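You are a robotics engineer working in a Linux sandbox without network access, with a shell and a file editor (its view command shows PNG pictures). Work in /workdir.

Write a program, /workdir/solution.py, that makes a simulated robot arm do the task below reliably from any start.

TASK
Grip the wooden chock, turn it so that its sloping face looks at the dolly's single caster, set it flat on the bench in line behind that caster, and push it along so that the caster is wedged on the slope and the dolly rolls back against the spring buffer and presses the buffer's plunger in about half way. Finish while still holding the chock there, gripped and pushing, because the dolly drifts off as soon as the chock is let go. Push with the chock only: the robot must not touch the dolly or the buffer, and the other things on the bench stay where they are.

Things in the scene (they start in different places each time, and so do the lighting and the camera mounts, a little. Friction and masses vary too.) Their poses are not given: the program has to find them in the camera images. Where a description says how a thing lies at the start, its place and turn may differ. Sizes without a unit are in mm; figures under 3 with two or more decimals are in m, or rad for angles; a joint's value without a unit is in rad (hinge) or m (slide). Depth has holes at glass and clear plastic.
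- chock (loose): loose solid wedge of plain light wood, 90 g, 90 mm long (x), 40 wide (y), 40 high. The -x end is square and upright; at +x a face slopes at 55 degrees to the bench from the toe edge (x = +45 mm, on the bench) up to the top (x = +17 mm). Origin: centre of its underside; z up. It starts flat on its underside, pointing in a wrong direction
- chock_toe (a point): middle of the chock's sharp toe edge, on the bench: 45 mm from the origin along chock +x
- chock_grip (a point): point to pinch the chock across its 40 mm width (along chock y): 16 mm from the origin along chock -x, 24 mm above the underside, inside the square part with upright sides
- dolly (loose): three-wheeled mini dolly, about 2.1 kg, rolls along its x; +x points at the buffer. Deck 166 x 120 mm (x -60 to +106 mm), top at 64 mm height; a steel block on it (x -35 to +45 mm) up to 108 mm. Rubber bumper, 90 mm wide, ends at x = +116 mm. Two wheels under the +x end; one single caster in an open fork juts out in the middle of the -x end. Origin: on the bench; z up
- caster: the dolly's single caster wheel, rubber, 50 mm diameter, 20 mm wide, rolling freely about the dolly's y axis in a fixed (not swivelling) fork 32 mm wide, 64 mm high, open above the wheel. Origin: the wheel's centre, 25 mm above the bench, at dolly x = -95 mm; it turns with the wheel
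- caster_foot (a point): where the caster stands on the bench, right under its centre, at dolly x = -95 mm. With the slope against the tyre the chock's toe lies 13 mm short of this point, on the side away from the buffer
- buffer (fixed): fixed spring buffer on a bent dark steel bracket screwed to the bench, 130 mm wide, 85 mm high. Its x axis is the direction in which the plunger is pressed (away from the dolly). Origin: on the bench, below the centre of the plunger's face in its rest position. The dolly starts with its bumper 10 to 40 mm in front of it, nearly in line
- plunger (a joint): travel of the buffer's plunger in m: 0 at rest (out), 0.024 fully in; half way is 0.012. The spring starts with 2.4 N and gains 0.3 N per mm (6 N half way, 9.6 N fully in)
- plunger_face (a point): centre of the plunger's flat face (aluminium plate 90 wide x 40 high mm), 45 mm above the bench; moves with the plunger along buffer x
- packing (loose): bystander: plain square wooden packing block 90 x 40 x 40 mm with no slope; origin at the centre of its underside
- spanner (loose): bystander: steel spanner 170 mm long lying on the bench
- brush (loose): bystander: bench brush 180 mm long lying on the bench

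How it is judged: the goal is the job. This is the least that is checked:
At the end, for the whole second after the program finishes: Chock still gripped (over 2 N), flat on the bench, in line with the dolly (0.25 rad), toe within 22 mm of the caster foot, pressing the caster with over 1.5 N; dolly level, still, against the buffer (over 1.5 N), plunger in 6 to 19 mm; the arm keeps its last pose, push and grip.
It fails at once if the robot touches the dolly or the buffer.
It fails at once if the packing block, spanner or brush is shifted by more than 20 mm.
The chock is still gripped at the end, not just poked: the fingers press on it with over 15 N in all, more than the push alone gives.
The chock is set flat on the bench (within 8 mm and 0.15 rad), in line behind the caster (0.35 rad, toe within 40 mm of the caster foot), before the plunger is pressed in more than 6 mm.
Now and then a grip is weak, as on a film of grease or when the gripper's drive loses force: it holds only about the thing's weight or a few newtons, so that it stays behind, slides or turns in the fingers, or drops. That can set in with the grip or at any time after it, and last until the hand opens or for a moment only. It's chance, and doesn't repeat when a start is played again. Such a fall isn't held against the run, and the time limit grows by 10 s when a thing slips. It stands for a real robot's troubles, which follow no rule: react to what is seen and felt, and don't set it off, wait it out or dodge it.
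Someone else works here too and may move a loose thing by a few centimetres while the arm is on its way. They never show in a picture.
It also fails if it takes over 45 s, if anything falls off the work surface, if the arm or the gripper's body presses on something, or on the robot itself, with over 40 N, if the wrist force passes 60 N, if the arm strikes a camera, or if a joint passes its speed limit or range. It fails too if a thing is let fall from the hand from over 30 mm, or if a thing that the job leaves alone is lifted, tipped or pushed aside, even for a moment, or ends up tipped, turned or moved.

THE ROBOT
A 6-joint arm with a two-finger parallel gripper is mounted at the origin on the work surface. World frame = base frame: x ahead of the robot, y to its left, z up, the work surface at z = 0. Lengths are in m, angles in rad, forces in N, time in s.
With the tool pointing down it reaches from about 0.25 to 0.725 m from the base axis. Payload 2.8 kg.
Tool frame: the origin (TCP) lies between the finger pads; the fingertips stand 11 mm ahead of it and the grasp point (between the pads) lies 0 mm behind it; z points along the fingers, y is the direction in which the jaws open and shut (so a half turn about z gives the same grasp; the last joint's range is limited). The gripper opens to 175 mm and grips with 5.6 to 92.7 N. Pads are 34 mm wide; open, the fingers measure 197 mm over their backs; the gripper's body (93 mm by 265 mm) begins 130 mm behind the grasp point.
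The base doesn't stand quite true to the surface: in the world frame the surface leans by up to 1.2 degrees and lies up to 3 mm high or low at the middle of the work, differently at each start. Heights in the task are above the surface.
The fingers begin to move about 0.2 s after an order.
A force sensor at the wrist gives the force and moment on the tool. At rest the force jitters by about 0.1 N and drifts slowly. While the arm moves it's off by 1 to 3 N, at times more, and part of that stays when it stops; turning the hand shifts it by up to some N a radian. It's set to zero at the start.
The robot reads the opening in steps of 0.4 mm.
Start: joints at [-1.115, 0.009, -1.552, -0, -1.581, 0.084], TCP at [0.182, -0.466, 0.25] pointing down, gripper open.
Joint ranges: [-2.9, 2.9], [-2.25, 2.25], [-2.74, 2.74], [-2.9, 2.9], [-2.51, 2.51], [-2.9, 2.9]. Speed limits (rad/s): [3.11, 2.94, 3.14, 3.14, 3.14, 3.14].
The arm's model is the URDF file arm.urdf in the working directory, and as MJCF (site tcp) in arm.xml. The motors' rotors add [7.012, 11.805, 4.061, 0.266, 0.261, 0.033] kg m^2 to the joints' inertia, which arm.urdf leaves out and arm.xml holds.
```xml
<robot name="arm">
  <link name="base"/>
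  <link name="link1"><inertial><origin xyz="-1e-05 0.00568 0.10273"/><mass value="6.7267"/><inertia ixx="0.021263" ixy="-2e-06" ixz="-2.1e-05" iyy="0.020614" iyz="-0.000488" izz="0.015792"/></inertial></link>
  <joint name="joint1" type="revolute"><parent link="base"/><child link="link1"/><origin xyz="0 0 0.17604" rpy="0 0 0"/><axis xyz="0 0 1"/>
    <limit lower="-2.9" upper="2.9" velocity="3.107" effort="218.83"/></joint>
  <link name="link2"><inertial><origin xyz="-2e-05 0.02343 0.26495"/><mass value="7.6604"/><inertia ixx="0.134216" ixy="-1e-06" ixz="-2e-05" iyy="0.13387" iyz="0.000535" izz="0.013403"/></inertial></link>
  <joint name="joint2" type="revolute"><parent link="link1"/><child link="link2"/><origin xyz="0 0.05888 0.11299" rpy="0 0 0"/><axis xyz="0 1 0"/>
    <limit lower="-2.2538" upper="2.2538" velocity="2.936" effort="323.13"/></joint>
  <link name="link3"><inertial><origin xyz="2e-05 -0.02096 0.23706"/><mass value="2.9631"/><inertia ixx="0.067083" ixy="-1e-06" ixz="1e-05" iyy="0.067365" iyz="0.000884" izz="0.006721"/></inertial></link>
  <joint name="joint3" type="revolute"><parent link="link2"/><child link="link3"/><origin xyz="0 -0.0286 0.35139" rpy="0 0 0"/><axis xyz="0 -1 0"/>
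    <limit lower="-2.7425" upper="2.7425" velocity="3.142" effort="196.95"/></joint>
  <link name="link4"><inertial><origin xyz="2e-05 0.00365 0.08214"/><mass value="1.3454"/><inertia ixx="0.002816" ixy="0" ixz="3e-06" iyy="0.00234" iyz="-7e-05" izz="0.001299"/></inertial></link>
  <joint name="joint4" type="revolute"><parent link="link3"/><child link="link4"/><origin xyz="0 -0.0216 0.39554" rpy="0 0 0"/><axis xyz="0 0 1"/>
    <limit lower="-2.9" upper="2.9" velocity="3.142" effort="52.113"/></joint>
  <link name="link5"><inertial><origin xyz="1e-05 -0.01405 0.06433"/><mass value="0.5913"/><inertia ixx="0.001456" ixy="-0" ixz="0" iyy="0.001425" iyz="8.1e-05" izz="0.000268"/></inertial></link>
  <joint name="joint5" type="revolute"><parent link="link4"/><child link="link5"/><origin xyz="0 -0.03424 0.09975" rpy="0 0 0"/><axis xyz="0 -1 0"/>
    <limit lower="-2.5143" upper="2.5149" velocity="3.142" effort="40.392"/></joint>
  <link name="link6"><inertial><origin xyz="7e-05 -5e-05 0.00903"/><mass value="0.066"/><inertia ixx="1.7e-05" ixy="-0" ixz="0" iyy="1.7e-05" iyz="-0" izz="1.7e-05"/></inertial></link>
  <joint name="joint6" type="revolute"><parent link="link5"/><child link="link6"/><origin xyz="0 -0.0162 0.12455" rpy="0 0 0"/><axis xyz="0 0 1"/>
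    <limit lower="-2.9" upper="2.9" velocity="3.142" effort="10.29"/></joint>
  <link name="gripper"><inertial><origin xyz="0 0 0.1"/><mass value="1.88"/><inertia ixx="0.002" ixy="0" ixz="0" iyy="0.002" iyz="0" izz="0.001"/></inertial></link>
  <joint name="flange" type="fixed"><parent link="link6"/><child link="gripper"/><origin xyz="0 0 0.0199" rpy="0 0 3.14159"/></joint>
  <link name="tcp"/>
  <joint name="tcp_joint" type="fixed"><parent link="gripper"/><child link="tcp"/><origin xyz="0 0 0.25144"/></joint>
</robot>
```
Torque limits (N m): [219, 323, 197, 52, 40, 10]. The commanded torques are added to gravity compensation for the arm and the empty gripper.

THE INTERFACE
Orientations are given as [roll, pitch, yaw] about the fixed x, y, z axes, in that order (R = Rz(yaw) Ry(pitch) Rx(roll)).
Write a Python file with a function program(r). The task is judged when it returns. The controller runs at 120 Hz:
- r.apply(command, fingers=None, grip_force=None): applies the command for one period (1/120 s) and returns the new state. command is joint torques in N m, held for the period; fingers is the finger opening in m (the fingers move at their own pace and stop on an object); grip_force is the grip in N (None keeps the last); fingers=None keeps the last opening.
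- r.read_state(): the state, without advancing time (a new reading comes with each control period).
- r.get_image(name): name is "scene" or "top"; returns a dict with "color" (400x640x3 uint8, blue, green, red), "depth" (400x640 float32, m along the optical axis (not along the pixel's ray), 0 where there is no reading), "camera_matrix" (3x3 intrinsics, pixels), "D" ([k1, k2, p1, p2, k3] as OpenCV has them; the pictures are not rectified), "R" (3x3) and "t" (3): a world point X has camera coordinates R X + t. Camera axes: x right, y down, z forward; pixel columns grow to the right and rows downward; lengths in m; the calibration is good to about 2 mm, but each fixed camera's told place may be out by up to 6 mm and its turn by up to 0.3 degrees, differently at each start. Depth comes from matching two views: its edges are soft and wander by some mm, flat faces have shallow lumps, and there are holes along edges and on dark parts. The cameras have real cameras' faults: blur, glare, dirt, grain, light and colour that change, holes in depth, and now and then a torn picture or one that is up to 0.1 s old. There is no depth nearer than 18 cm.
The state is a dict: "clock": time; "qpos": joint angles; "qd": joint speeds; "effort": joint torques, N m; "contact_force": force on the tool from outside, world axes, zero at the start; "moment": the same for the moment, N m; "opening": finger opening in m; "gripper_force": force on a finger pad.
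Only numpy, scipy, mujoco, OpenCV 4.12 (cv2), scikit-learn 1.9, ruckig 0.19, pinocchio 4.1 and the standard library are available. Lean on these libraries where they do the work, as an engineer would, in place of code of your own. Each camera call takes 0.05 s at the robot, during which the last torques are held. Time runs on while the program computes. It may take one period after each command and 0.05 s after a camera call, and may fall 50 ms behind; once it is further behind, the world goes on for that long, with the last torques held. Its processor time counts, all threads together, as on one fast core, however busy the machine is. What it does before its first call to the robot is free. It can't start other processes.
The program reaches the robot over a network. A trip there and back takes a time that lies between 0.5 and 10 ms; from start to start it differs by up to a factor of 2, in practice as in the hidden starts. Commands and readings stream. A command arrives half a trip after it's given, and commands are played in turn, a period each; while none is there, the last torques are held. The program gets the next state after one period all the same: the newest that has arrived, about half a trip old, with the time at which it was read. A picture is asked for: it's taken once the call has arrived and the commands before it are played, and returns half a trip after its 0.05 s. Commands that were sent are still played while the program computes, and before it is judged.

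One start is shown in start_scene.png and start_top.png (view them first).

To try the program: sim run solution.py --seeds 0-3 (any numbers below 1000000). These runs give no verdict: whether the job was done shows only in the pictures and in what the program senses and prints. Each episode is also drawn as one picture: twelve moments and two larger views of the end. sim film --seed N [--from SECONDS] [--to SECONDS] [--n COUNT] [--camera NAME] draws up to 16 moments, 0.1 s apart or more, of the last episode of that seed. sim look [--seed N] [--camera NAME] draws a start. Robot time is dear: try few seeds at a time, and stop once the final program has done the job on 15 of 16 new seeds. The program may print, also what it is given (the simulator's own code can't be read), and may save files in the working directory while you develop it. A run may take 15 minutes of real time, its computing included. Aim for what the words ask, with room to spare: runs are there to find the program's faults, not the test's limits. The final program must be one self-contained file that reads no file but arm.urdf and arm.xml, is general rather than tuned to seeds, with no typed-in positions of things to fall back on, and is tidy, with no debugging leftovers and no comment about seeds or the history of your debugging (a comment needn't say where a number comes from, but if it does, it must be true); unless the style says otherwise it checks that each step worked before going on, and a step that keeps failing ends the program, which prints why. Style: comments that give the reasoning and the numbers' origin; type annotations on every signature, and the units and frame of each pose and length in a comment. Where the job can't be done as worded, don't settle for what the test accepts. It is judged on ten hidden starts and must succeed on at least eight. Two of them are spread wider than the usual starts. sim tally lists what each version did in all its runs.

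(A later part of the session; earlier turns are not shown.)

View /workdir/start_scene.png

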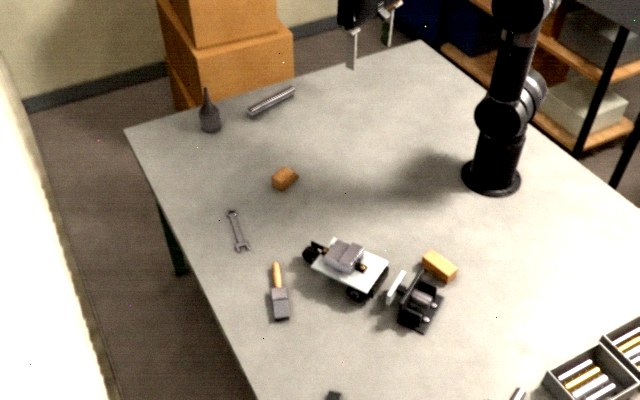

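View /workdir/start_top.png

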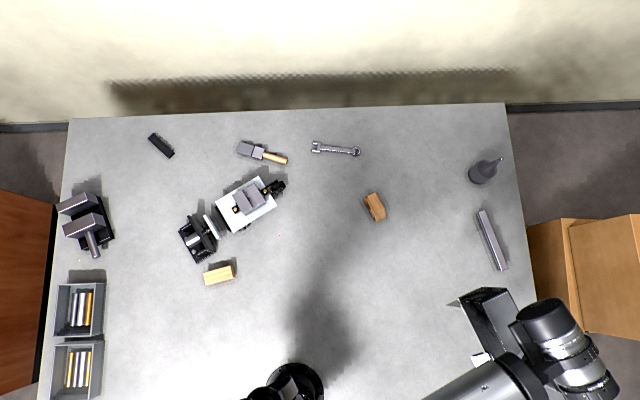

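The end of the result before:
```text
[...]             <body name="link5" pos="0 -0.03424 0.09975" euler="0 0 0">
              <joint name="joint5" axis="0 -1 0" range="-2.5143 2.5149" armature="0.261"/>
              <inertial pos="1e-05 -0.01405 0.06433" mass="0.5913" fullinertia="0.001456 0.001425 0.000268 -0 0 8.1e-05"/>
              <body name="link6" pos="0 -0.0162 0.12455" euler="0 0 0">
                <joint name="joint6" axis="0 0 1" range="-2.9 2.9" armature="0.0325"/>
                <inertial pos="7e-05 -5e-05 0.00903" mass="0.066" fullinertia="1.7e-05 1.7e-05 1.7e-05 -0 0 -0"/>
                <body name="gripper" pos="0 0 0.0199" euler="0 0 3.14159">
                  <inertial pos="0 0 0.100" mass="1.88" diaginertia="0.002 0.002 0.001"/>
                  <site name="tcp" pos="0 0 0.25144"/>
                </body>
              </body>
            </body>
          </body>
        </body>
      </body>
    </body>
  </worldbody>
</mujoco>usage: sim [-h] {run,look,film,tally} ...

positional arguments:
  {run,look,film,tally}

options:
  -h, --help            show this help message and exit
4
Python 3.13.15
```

```bash
cd /workdir; sim run --help; sim look --help; sim film --help; sim tally; ls pics; python -c "import matplotlib; print(matplotlib.__version__)"; pip list 2>/dev/null
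```

```text
usage: sim run [-h] [--seeds SEEDS] [--film] program

positional arguments:
  program

options:
  -h, --help     show this help message and exit
  --seeds SEEDS
  --film
usage: sim look [-h] [--seed SEED] [--camera CAMERA]

options:
  -h, --help       show this help message and exit
  --seed SEED
  --camera CAMERA
usage: sim film [-h] [--seed SEED] [--from START] [--to STOP] [--n N]
                [--camera CAMERA]

options:
  -h, --help       show this help message and exit
  --seed SEED
  --from START
  --to STOP
  --n N
  --camera CAMERA
no runs yet
Traceback (most recent call last):
  File "<string>", line 1, in <module>
    import matplotlib; print(matplotlib.__version__)
    ^^^^^^^^^^^^^^^^^
ModuleNotFoundError: No module named 'matplotlib'
```

```bash
cd /workdir; mkdir -p dev data; cat > dev/grab.py <<'E'
import numpy as np, pickle, time, os, glob
def program(r):
    s=r.read_state(); print(s)
    out={'scene':[], 'top':[]}
    for i in range(4):
        for n in out:
            out[n].append(r.get_image(n)); s=r.apply(np.zeros(6))
    print(s)
    k=len(glob.glob('/workdir/data/g*.pkl'))
    key=int(abs(out['top'][0]['t'][0])*1e6)
    print(key, out['top'][0]['R'],out['top'][0]['t'],out['top'][0]['camera_matrix'],out['top'][0]['D'])
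    print(out['scene'][0]['R'],out['scene'][0]['t'],out['scene'][0]['camera_matrix'],out['scene'][0]['D'])
    pickle.dump(out,open(f'data/g{key}.pkl','wb'))
E
time sim run dev/grab.py --seeds 0-11 > dev/grab.log; head -80 dev/grab.log; ls data pics
```

```text
seed 0: ran (1.77 s)
  peaks (forces smoothed over 0.04 s; joint_speed as a share of its limit): {'wrist_N': 0.05, 'joint_speed': 0.0}
  printed:
    {'clock': 0.0, 'qpos': array([-1.11540255e+00,  8.91355656e-03, -1.55298961e+00,  1.15119737e-04,
           -1.58090594e+00,  8.35862246e-02]), 'qd': array([ 5.85230020e-04, -3.38401991e-04, -1.18204050e-03, -4.90065545e-04,
           -9.73804380e-04, -3.79798793e-05]), 'effort': array([-1.63713911e-01, -2.55512943e+01,  2.56863038e+01, -1.22656678e+00,
            4.20831530e-02,  3.13199518e-03]), 'contact_force': array([0., 0., 0.]), 'moment': array([-6.18961224e-05, -8.70898216e-04,  5.26815388e-04]), 'gripper_force': 0.0, 'opening': 0.17477700000000002}
    {'clock': 0.475, 'qpos': array([-1.11539668e+00,  8.91897695e-03, -1.55300594e+00,  1.11092751e-04,
           -1.58090185e+00,  8.35966270e-02]), 'qd': array([ 0.00084807, -0.00068882, -0.00021136, -0.00012505,  0.00017483,
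           -0.00012802]), 'effort': array([-1.75080878e-01, -2.55409619e+01,  2.55968006e+01, -1.22236276e+00,
            4.86772219e-02,  5.01380268e-03]), 'contact_force': array([ 0.02595081, -0.07781104, -0.09045962]), 'moment': array([-0.00107432, -0.00269422,  0.00141077]), 'gripper_force': 0.0, 'opening': 0.17477700000000002}
    96233 [[-0.02536775 -0.99958967 -0.01330304]
     [-0.97750733  0.02759    -0.20908899]
     [ 0.20937022  0.0076997  -0.97780613]] [-0.09623358  0.58885732  1.07979921] [[358.85833333   0.         315.125     ]
     [  0.         358.8        203.75      ]
     [  0.           0.           1.        ]] [-0.04981  0.05189 -0.00034  0.00079 -0.01515]
    [[-0.89098626  0.45382698  0.01358533]
     [ 0.31989797  0.64871805 -0.69052891]
     [-0.3221937  -0.61090585 -0.7231772 ]] [ 0.54683321 -0.08582157  1.92598505] [[608.6   0.  311.6]
     [  0.  608.6 203. ]
     [  0.    0.    1. ]] [0.0161 0.     0.     0.     0.    ]
seed 1: ran (1.77 s)
  peaks (forces smoothed over 0.04 s; joint_speed as a share of its limit): {'wrist_N': 0.05, 'joint_speed': 0.0}
  printed:
    {'clock': 0.0, 'qpos': array([-1.11540522e+00,  8.92214791e-03, -1.55299834e+00,  9.98007600e-05,
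           -1.58090165e+00,  8.36030603e-02]), 'qd': array([-2.19883739e-04,  2.29071486e-04, -1.01025169e-03, -5.29915641e-05,
            1.26638577e-03,  9.73565402e-04]), 'effort': array([ 3.78905016e-01, -2.57106904e+01,  2.56716639e+01, -1.13006567e+00,
            3.23210990e-02,  7.27098385e-03]), 'contact_force': array([0., 0., 0.]), 'moment': array([0.01009421, 0.00672908, 0.00380361]), 'gripper_force': 0.0, 'opening': 0.17477700000000002}
    {'clock': 0.475, 'qpos': array([-1.11540479e+00,  8.91742617e-03, -1.55300067e+00,  1.10285009e-04,
           -1.58090331e+00,  8.36012639e-02]), 'qd': array([-0.00092404, -0.00047184, -0.00023205, -0.00078262,  0.00047214,
           -0.00017648]), 'effort': array([ 3.77654021e-01, -2.56888193e+01,  2.55763170e+01, -1.13065729e+00,
            2.44804425e-02,  3.09160421e-03]), 'contact_force': array([0.01022585, 0.0010287 , 0.00157445]), 'moment': array([-0.00628199, -0.00078515, -0.00635514]), 'gripper_force': 0.0, 'opening': 0.17477700000000002}
    72330 [[-4.00273097e-02 -9.99168024e-01 -7.81501605e-03]
     [-9.78717078e-01  4.07811068e-02 -2.01121311e-01]
     [ 2.01272688e-01 -4.01655321e-04 -9.79535167e-01]] [-0.07233011  0.58684902  1.10513734] [[358.85833333   0.         315.125     ]
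     [  0.         358.8        203.75      ]
     [  0.           0.           1.        ]] [-0.04981  0.05189 -0.00034  0.00079 -0.01515]
    [[-0.88585088  0.46356276  0.01943659]
     [ 0.31686787  0.63506047 -0.70448062]
     [-0.33891439 -0.61790595 -0.70945702]] [ 0.54802572 -0.09934985  1.8930439 ] [[608.6   0.  311.6]
     [  0.  608.6 203. ]
     [  0.    0.    1. ]] [0.0161 0.     0.     0.     0.    ]
seed 2: ran (1.77 s)
  peaks (forces smoothed over 0.04 s; joint_speed as a share of its limit): {'wrist_N': 0.03, 'joint_speed': 0.0}
  printed:
    {'clock': 0.0, 'qpos': array([-1.11538562e+00,  8.91923115e-03, -1.55299442e+00,  1.16718405e-04,
           -1.58091150e+00,  8.36082585e-02]), 'qd': array([-0.00036479, -0.00049776,  0.00072419,  0.00041498,  0.00070218,
           -0.0008948 ]), 'effort': array([-2.89339848e-01, -2.55375988e+01,  2.56880580e+01, -1.24909291e+00,
            4.64630709e-02, -5.61875758e-03]), 'contact_force': array([0., 0., 0.]), 'moment': array([-0.00015496,  0.00146647,  0.00110585]), 'gripper_force': 0.0, 'opening': 0.17477700000000002}
    {'clock': 0.475, 'qpos': array([-1.11539241e+00,  8.90847628e-03, -1.55299716e+00,  1.14750839e-04,
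           -1.58090957e+00,  8.35941835e-02]), 'qd': array([ 1.28788643e-03, -4.83465234e-04, -8.16388900e-04,  7.68074517e-04,
            6.69315115e-06, -6.99200940e-04]), 'effort': array([-2.89289968e-01, -2.55174420e+01,  2.56056362e+01, -1.24748233e+00,
            4.11878360e-02, -8.30645404e-03]), 'contact_force': array([0.04735185, 0.04916829, 0.04777538]), 'moment': array([ 6.77610138e-06,  7.38459111e-03, -1.53459828e-02]), 'gripper_force': 0.0, 'opening': 0.17477700000000002}
    47380 [[-0.10365463 -0.99454492 -0.01166679]
     [-0.97078221  0.10371643 -0.21639041]
     [ 0.21642002 -0.01110395 -0.9762372 ]] [-0.0473808   0.59629864  1.09777008] [[358.85833333   0.         315.125     ]
     [  0.         358.8        203.75      ]
     [  0.           0.           1.        ]] [-0.04981  0.05189 -0.00034  0.00079 -0.01515]
    [[-0.88190228  0.47119448 -0.0149711 ]
     [ 0.34834382  0.62991574 -0.69416334]
     [-0.3176554  -0.61739932 -0.71966181]] [ 0.56838805 -0.10996898  1.91996577] [[608.6   0.  311.6]
     [  0.  608.6 203. ]
     [  0.    0.    1. ]] [0.0161 0.     0.     0.     0.    ]
seed 3: ran (1.77 s)
  peaks (forces smoothed over 0.04 s; joint_speed as a share of its limit): {'wrist_N': 0.03, 'joint_speed': 0.0}
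  printed:
    {'clock': 0.0, 'qpos': array([-1.11538859e+00,  8.92720869e-03, -1.55300090e+00,  1.20786703e-04,
           -1.58088665e+00,  8.35998271e-02]), 'qd': array([-0.00055694,  0.00060538,  0.00011109,  0.00064537, -0.00023542,
           -0.00062201]), 'effort': array([-4.97648372e-01, -2.61121078e+01,  2.56239104e+01, -1.29348567e+00,
           -1.91262160e-02, -1.11218038e-03]), 'contact_force': array([0., 0., 0.]), 'moment': array([-0.00794661,  0.00124466,  0.0060579 ]), 'gripper_force': 0.0, 'opening': 0.17477700000000002}
    {'clock': 0.475, 'qpos': array([-1.11538971e+00,  8.91420518e-03, -1.55300347e+00,  1.14988075e-04,
           -1.58089909e+00,  8.36006328e-02]), 'qd': array([ 0.00061155, -0.00033223,  0.00065415,  0.00060966,  0.00028265,
           -0.00059638]), 'effort': array([-4.97947850e-01, -2.60717816e+01,  2.55323775e+01, -1.29974281e+00,
           -8.40287144e-03,  5.57180266e-03]), 'contact_force': array([ 0.08979177, -0.13197673,  0.06046318]), 'moment': array([-0.00075349, -0.00760943, -0.00023584]), 'gripper_force': 0.0, 'opening': 0.17477700000000002}
    97938 [[ 0.02320718 -0.9996669  -0.01129256]
     [-0.97896473 -0.02043338 -0.20300379]
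     [ 0.20270542  0.01576617 -0.97911283]] [-0.09793886  0.56343202  1.1050977 ] [[358.85833333   0.         315.125     ]
     [  0.         358.8        203.75      ]
     [  0.           0.           1.        ]] [-0.04981  0.05189 -0.00034  0.00079 -0.01515]
    [[-0.88650577  0.46224741 -0.02085314]
data:
g120331.pkl
g124017.pkl
g128818.pkl
g132689.pkl
g143029.pkl
g149415.pkl
g45174.pkl
g47380.pkl
g72330.pkl
g76267.pkl
g96233.pkl
g97938.pkl

pics:
film_12_0.png
film_12_1.png
film_12_10.png
film_12_11.png
film_12_2.png
film_12_3.png
film_12_4.png
film_12_5.png
film_12_6.png
film_12_7.png
film_12_8.png
film_12_9.png

real	0m22.778s
user	0m0.020s
sys	0m0.012s
```

```bash
cd /workdir; python - <<'E'
import re,os
t=open('dev/grab.log').read()
for m in re.finditer(r'seed (\d+): ran.*?\n    (\d+) \[\[',t,re.S):
    os.rename(f'data/g{m[2]}.pkl',f'data/s{m[1]}.pkl')
E
tail -5 dev/grab.log
cat > dev/view.py <<'E'
import numpy as np,cv2,pickle,sys
for n in ['top','scene']:
    ims=[pickle.load(open(f'data/s{i}.pkl','rb'))[n][0]['color'] for i in range(12)]
    cv2.imwrite(f'dev/{n}.png',np.vstack([np.hstack(ims[i*3:i*3+3]) for i in range(4)]))
E
python dev/view.py
```

View /workdir/dev/top.png

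View /workdir/dev/scene.png

```text
seed 8 drawn, picture: /workdir/pics/film_12_8.png
seed 9 drawn, picture: /workdir/pics/film_12_9.png
seed 10 drawn, picture: /workdir/pics/film_12_10.png
seed 11 drawn, picture: /workdir/pics/film_12_11.png
12 run
```

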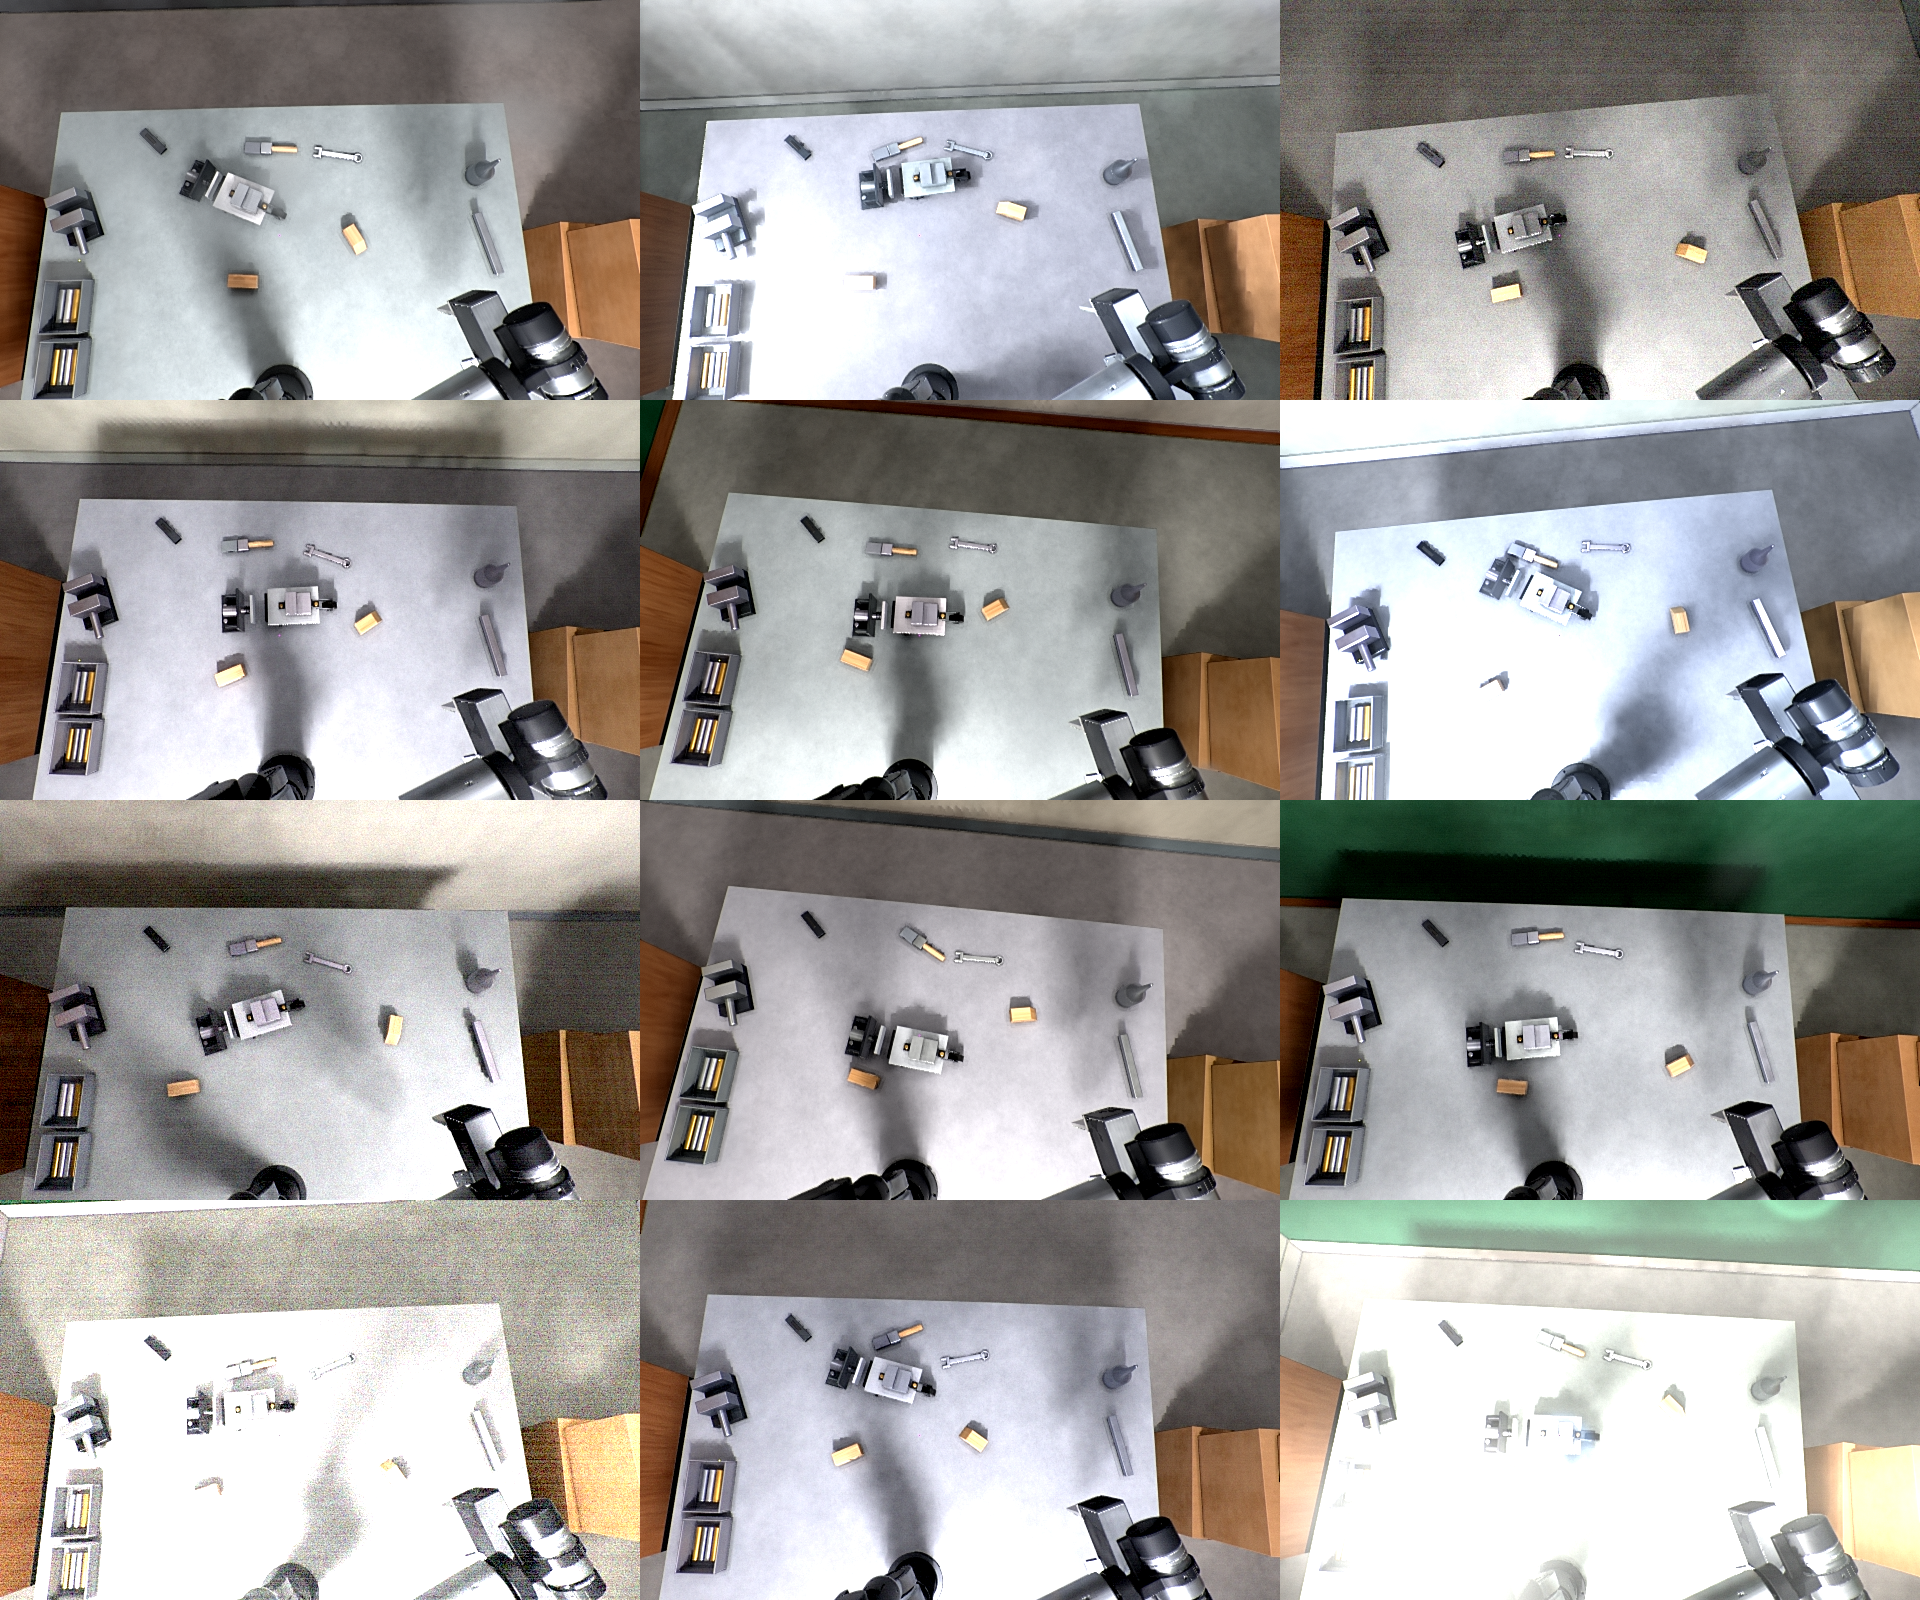

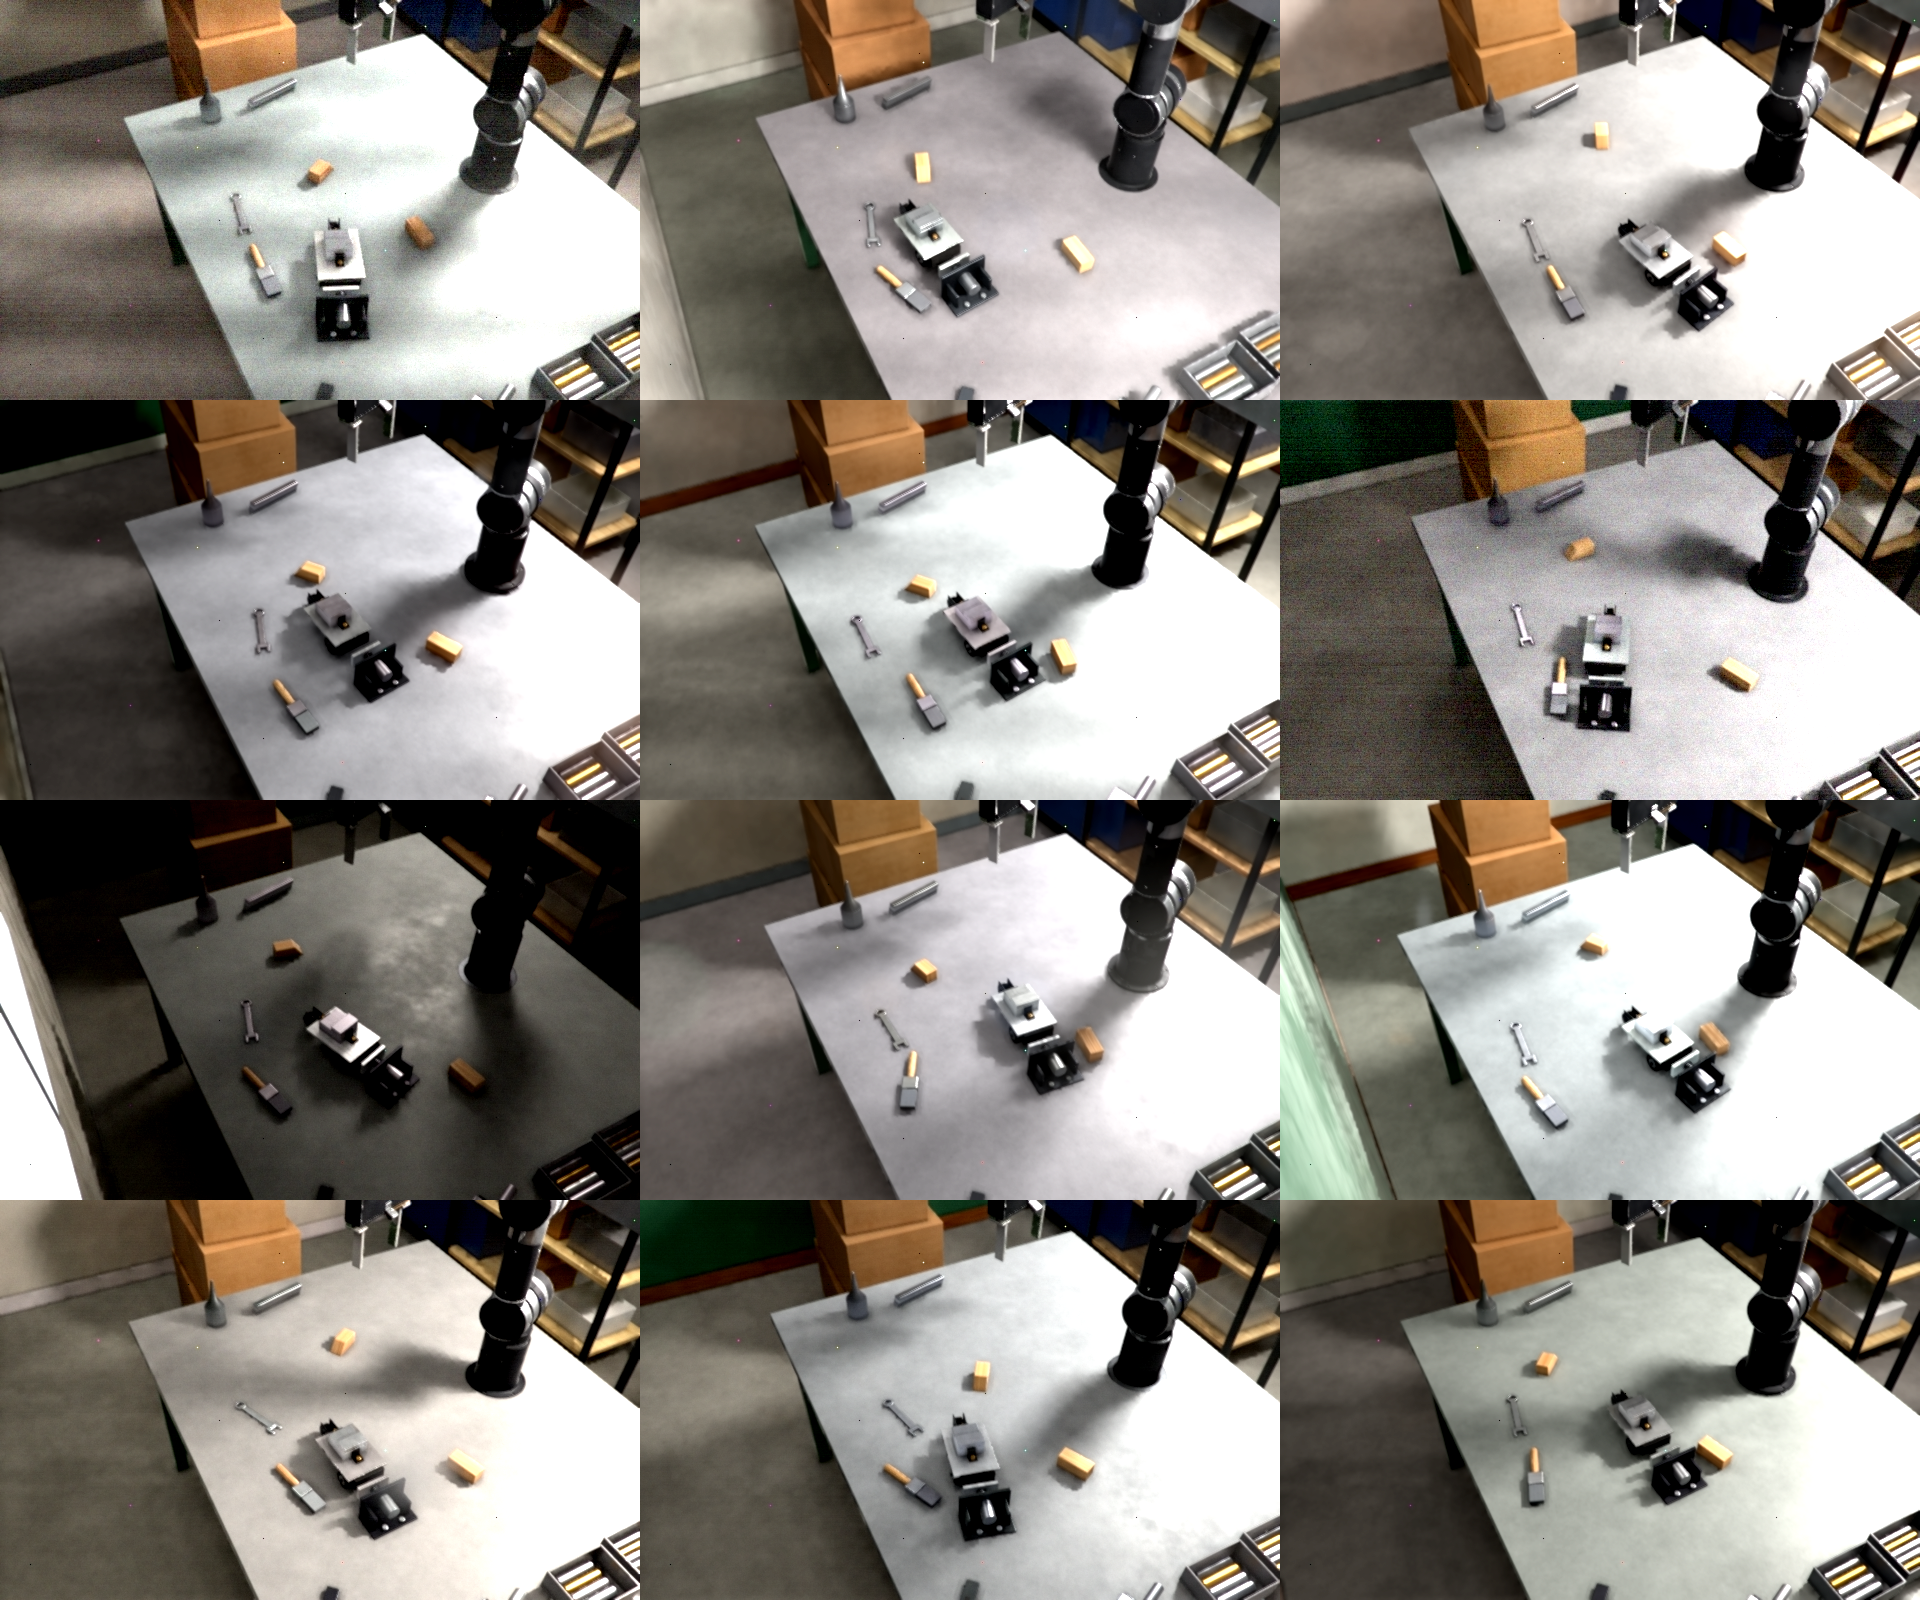

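```bash
cd /workdir; cat > dev/hm.py <<'E'
import numpy as np,cv2,pickle,sys
def cloud(im,d=None):
    u,v=np.meshgrid(np.arange(640.),np.arange(400.))
    n=cv2.undistortPoints(np.stack([u,v],-1).reshape(-1,1,2),im['camera_matrix'],np.array(im['D'])).reshape(400,640,2)
    d=im['depth'] if d is None else d
    P=np.concatenate([n,np.ones((400,640,1))],-1)*d[...,None]
    return (P-im['t'])@im['R'],d>0
def plane(P,ok):
    m=ok&(P[...,0]>.2)&(P[...,0]<.75)&(abs(P[...,1])<.45)&(abs(P[...,2])<.03)
    p=P[m]; A=np.c_[p[:,:2],np.ones(len(p))]; k=np.ones(len(p),bool)
    for t in [.01,.006,.005,.005]:
        c=np.linalg.lstsq(A[k],p[k,2],rcond=None)[0]; e=p[:,2]-A@c; k=abs(e)<t
    return c,e[k].std()
if __name__=='__main__':
  for n,sl in [('top',np.s_[110:310,150:450]),('scene',np.s_[120:350,210:510])]:
    ims=[]
    for i in range(12):
        D=pickle.load(open(f'data/s{i}.pkl','rb'))[n]
        P,ok=cloud(D[0]); c,sd=plane(P,ok)
        dd=np.array([x['depth'] for x in D]); g=(dd>0).all(0)
        print(n,i,c.round(4),round(c@[.5,0,1],4),round(sd,4),np.median(dd.std(0)[sl][g[sl]]), -D[0]['R'].T@D[0]['t'])
        h=P[...,2]-P[...,:2]@c[:2]-c[2]
        v=cv2.applyColorMap(np.clip((h+.01)/.125*255,0,255).astype('u1'),cv2.COLORMAP_TURBO); v[~ok]=255
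        ims.append(cv2.resize(v[sl],None,fx=2,fy=2,interpolation=0))
    cv2.imwrite(f'dev/{n}.png',np.vstack([np.hstack(ims[i*3:i*3+3]) for i in range(4)]))
E
python dev/hm.py
```

View /workdir/dev/top.png

View /workdir/dev/scene.png

```text
top 0 [-0.0009  0.0125  0.0091] 0.0086 0.0025 0.0023677668 [ 0.34709332 -0.1207548   1.17767767]
top 1 [-0.0181  0.0045  0.0136] 0.0045 0.0025 0.00246367 [ 0.34903002 -0.0957584   1.19998347]
top 2 [0.0045 0.0141 0.0031] 0.0054 0.0025 0.0024675434 [ 0.33638545 -0.09677872  1.20016451]
top 3 [ 0.0189  0.0021 -0.009 ] 0.0005 0.0025 0.002439009 [ 0.32984366 -0.10381657  1.19528819]
top 4 [-0.0134 -0.0038  0.0043] -0.0024 0.0025 0.0025345553 [ 0.34437415 -0.10593075  1.2053877 ]
top 5 [-0.0009  0.0178 -0.0009] -0.0013 0.0025 0.0024423187 [ 0.33957285 -0.10562502  1.18649666]
top 6 [-0.0123 -0.0008  0.0104] 0.0043 0.0025 0.0024263826 [ 0.38329806 -0.11537511  1.19486996]
top 7 [ 0.0107  0.016  -0.0029] 0.0024 0.0025 0.0024215747 [ 0.31492434 -0.12565729  1.17888629]
top 8 [-0.0076 -0.0016  0.0051] 0.0013 0.0025 0.002431295 [ 0.36943519 -0.08662376  1.19322918]
top 9 [-0.0134 -0.0077  0.0028] -0.0039 0.0025 0.0025050992 [ 0.35571074 -0.08918214  1.20314799]
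top 10 [-0.0136  0.0115  0.0146] 0.0078 0.0025 0.0024397052 [ 0.38242444 -0.11595682  1.21063966]
top 11 [ 0.0042 -0.0074  0.0027] 0.0048 0.0025 0.0025226038 [ 0.32678542 -0.09731513  1.20209105]
scene 0 [-0.0034  0.0151  0.0018] 0.0001 0.0027 0.0042046346 [1.13521526 0.98410188 1.32613728]
scene 1 [-0.0134  0.0004  0.005 ] -0.0017 0.0027 0.003968396 [1.15852967 0.97877194 1.26239149]
scene 2 [-0.0007  0.0191 -0.0049] -0.0052 0.0027 0.0042025214 [1.14945723 0.98683544 1.31389901]
scene 3 [ 0.0214  0.0022 -0.0134] -0.0027 0.0027 0.0041083237 [1.12734506 0.98199308 1.31360612]
scene 4 [-0.0155 -0.0017  0.0107] 0.003 0.0027 0.004122896 [1.16605943 1.01916452 1.29043302]
scene 5 [-0.0041  0.0158  0.0037] 0.0017 0.0027 0.004147294 [1.14156414 0.96414434 1.31478434]
scene 6 [-0.0121 -0.0007  0.0123] 0.0062 0.0027 0.00406455 [1.1549876  0.98846494 1.30217485]
scene 7 [0.006  0.0172 0.0001] 0.0031 0.0027 0.004062871 [1.1169559  0.96075233 1.29635971]
scene 8 [-0.0029 -0.0063  0.0039] 0.0024 0.0027 0.0041848687 [1.17687322 1.00012477 1.26592821]
scene 9 [-0.0093 -0.002  -0.0018] -0.0065 0.0027 0.004132416 [1.1594388  1.01493985 1.26784642]
scene 10 [-0.0083  0.0096  0.002 ] -0.0021 0.0027 0.0040328074 [1.15553094 0.99386541 1.29776725]
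scene 11 [ 0.0027 -0.0069 -0.0032] -0.0019 0.0027 0.0041321088 [1.11942053 1.02370247 1.29074782]
```

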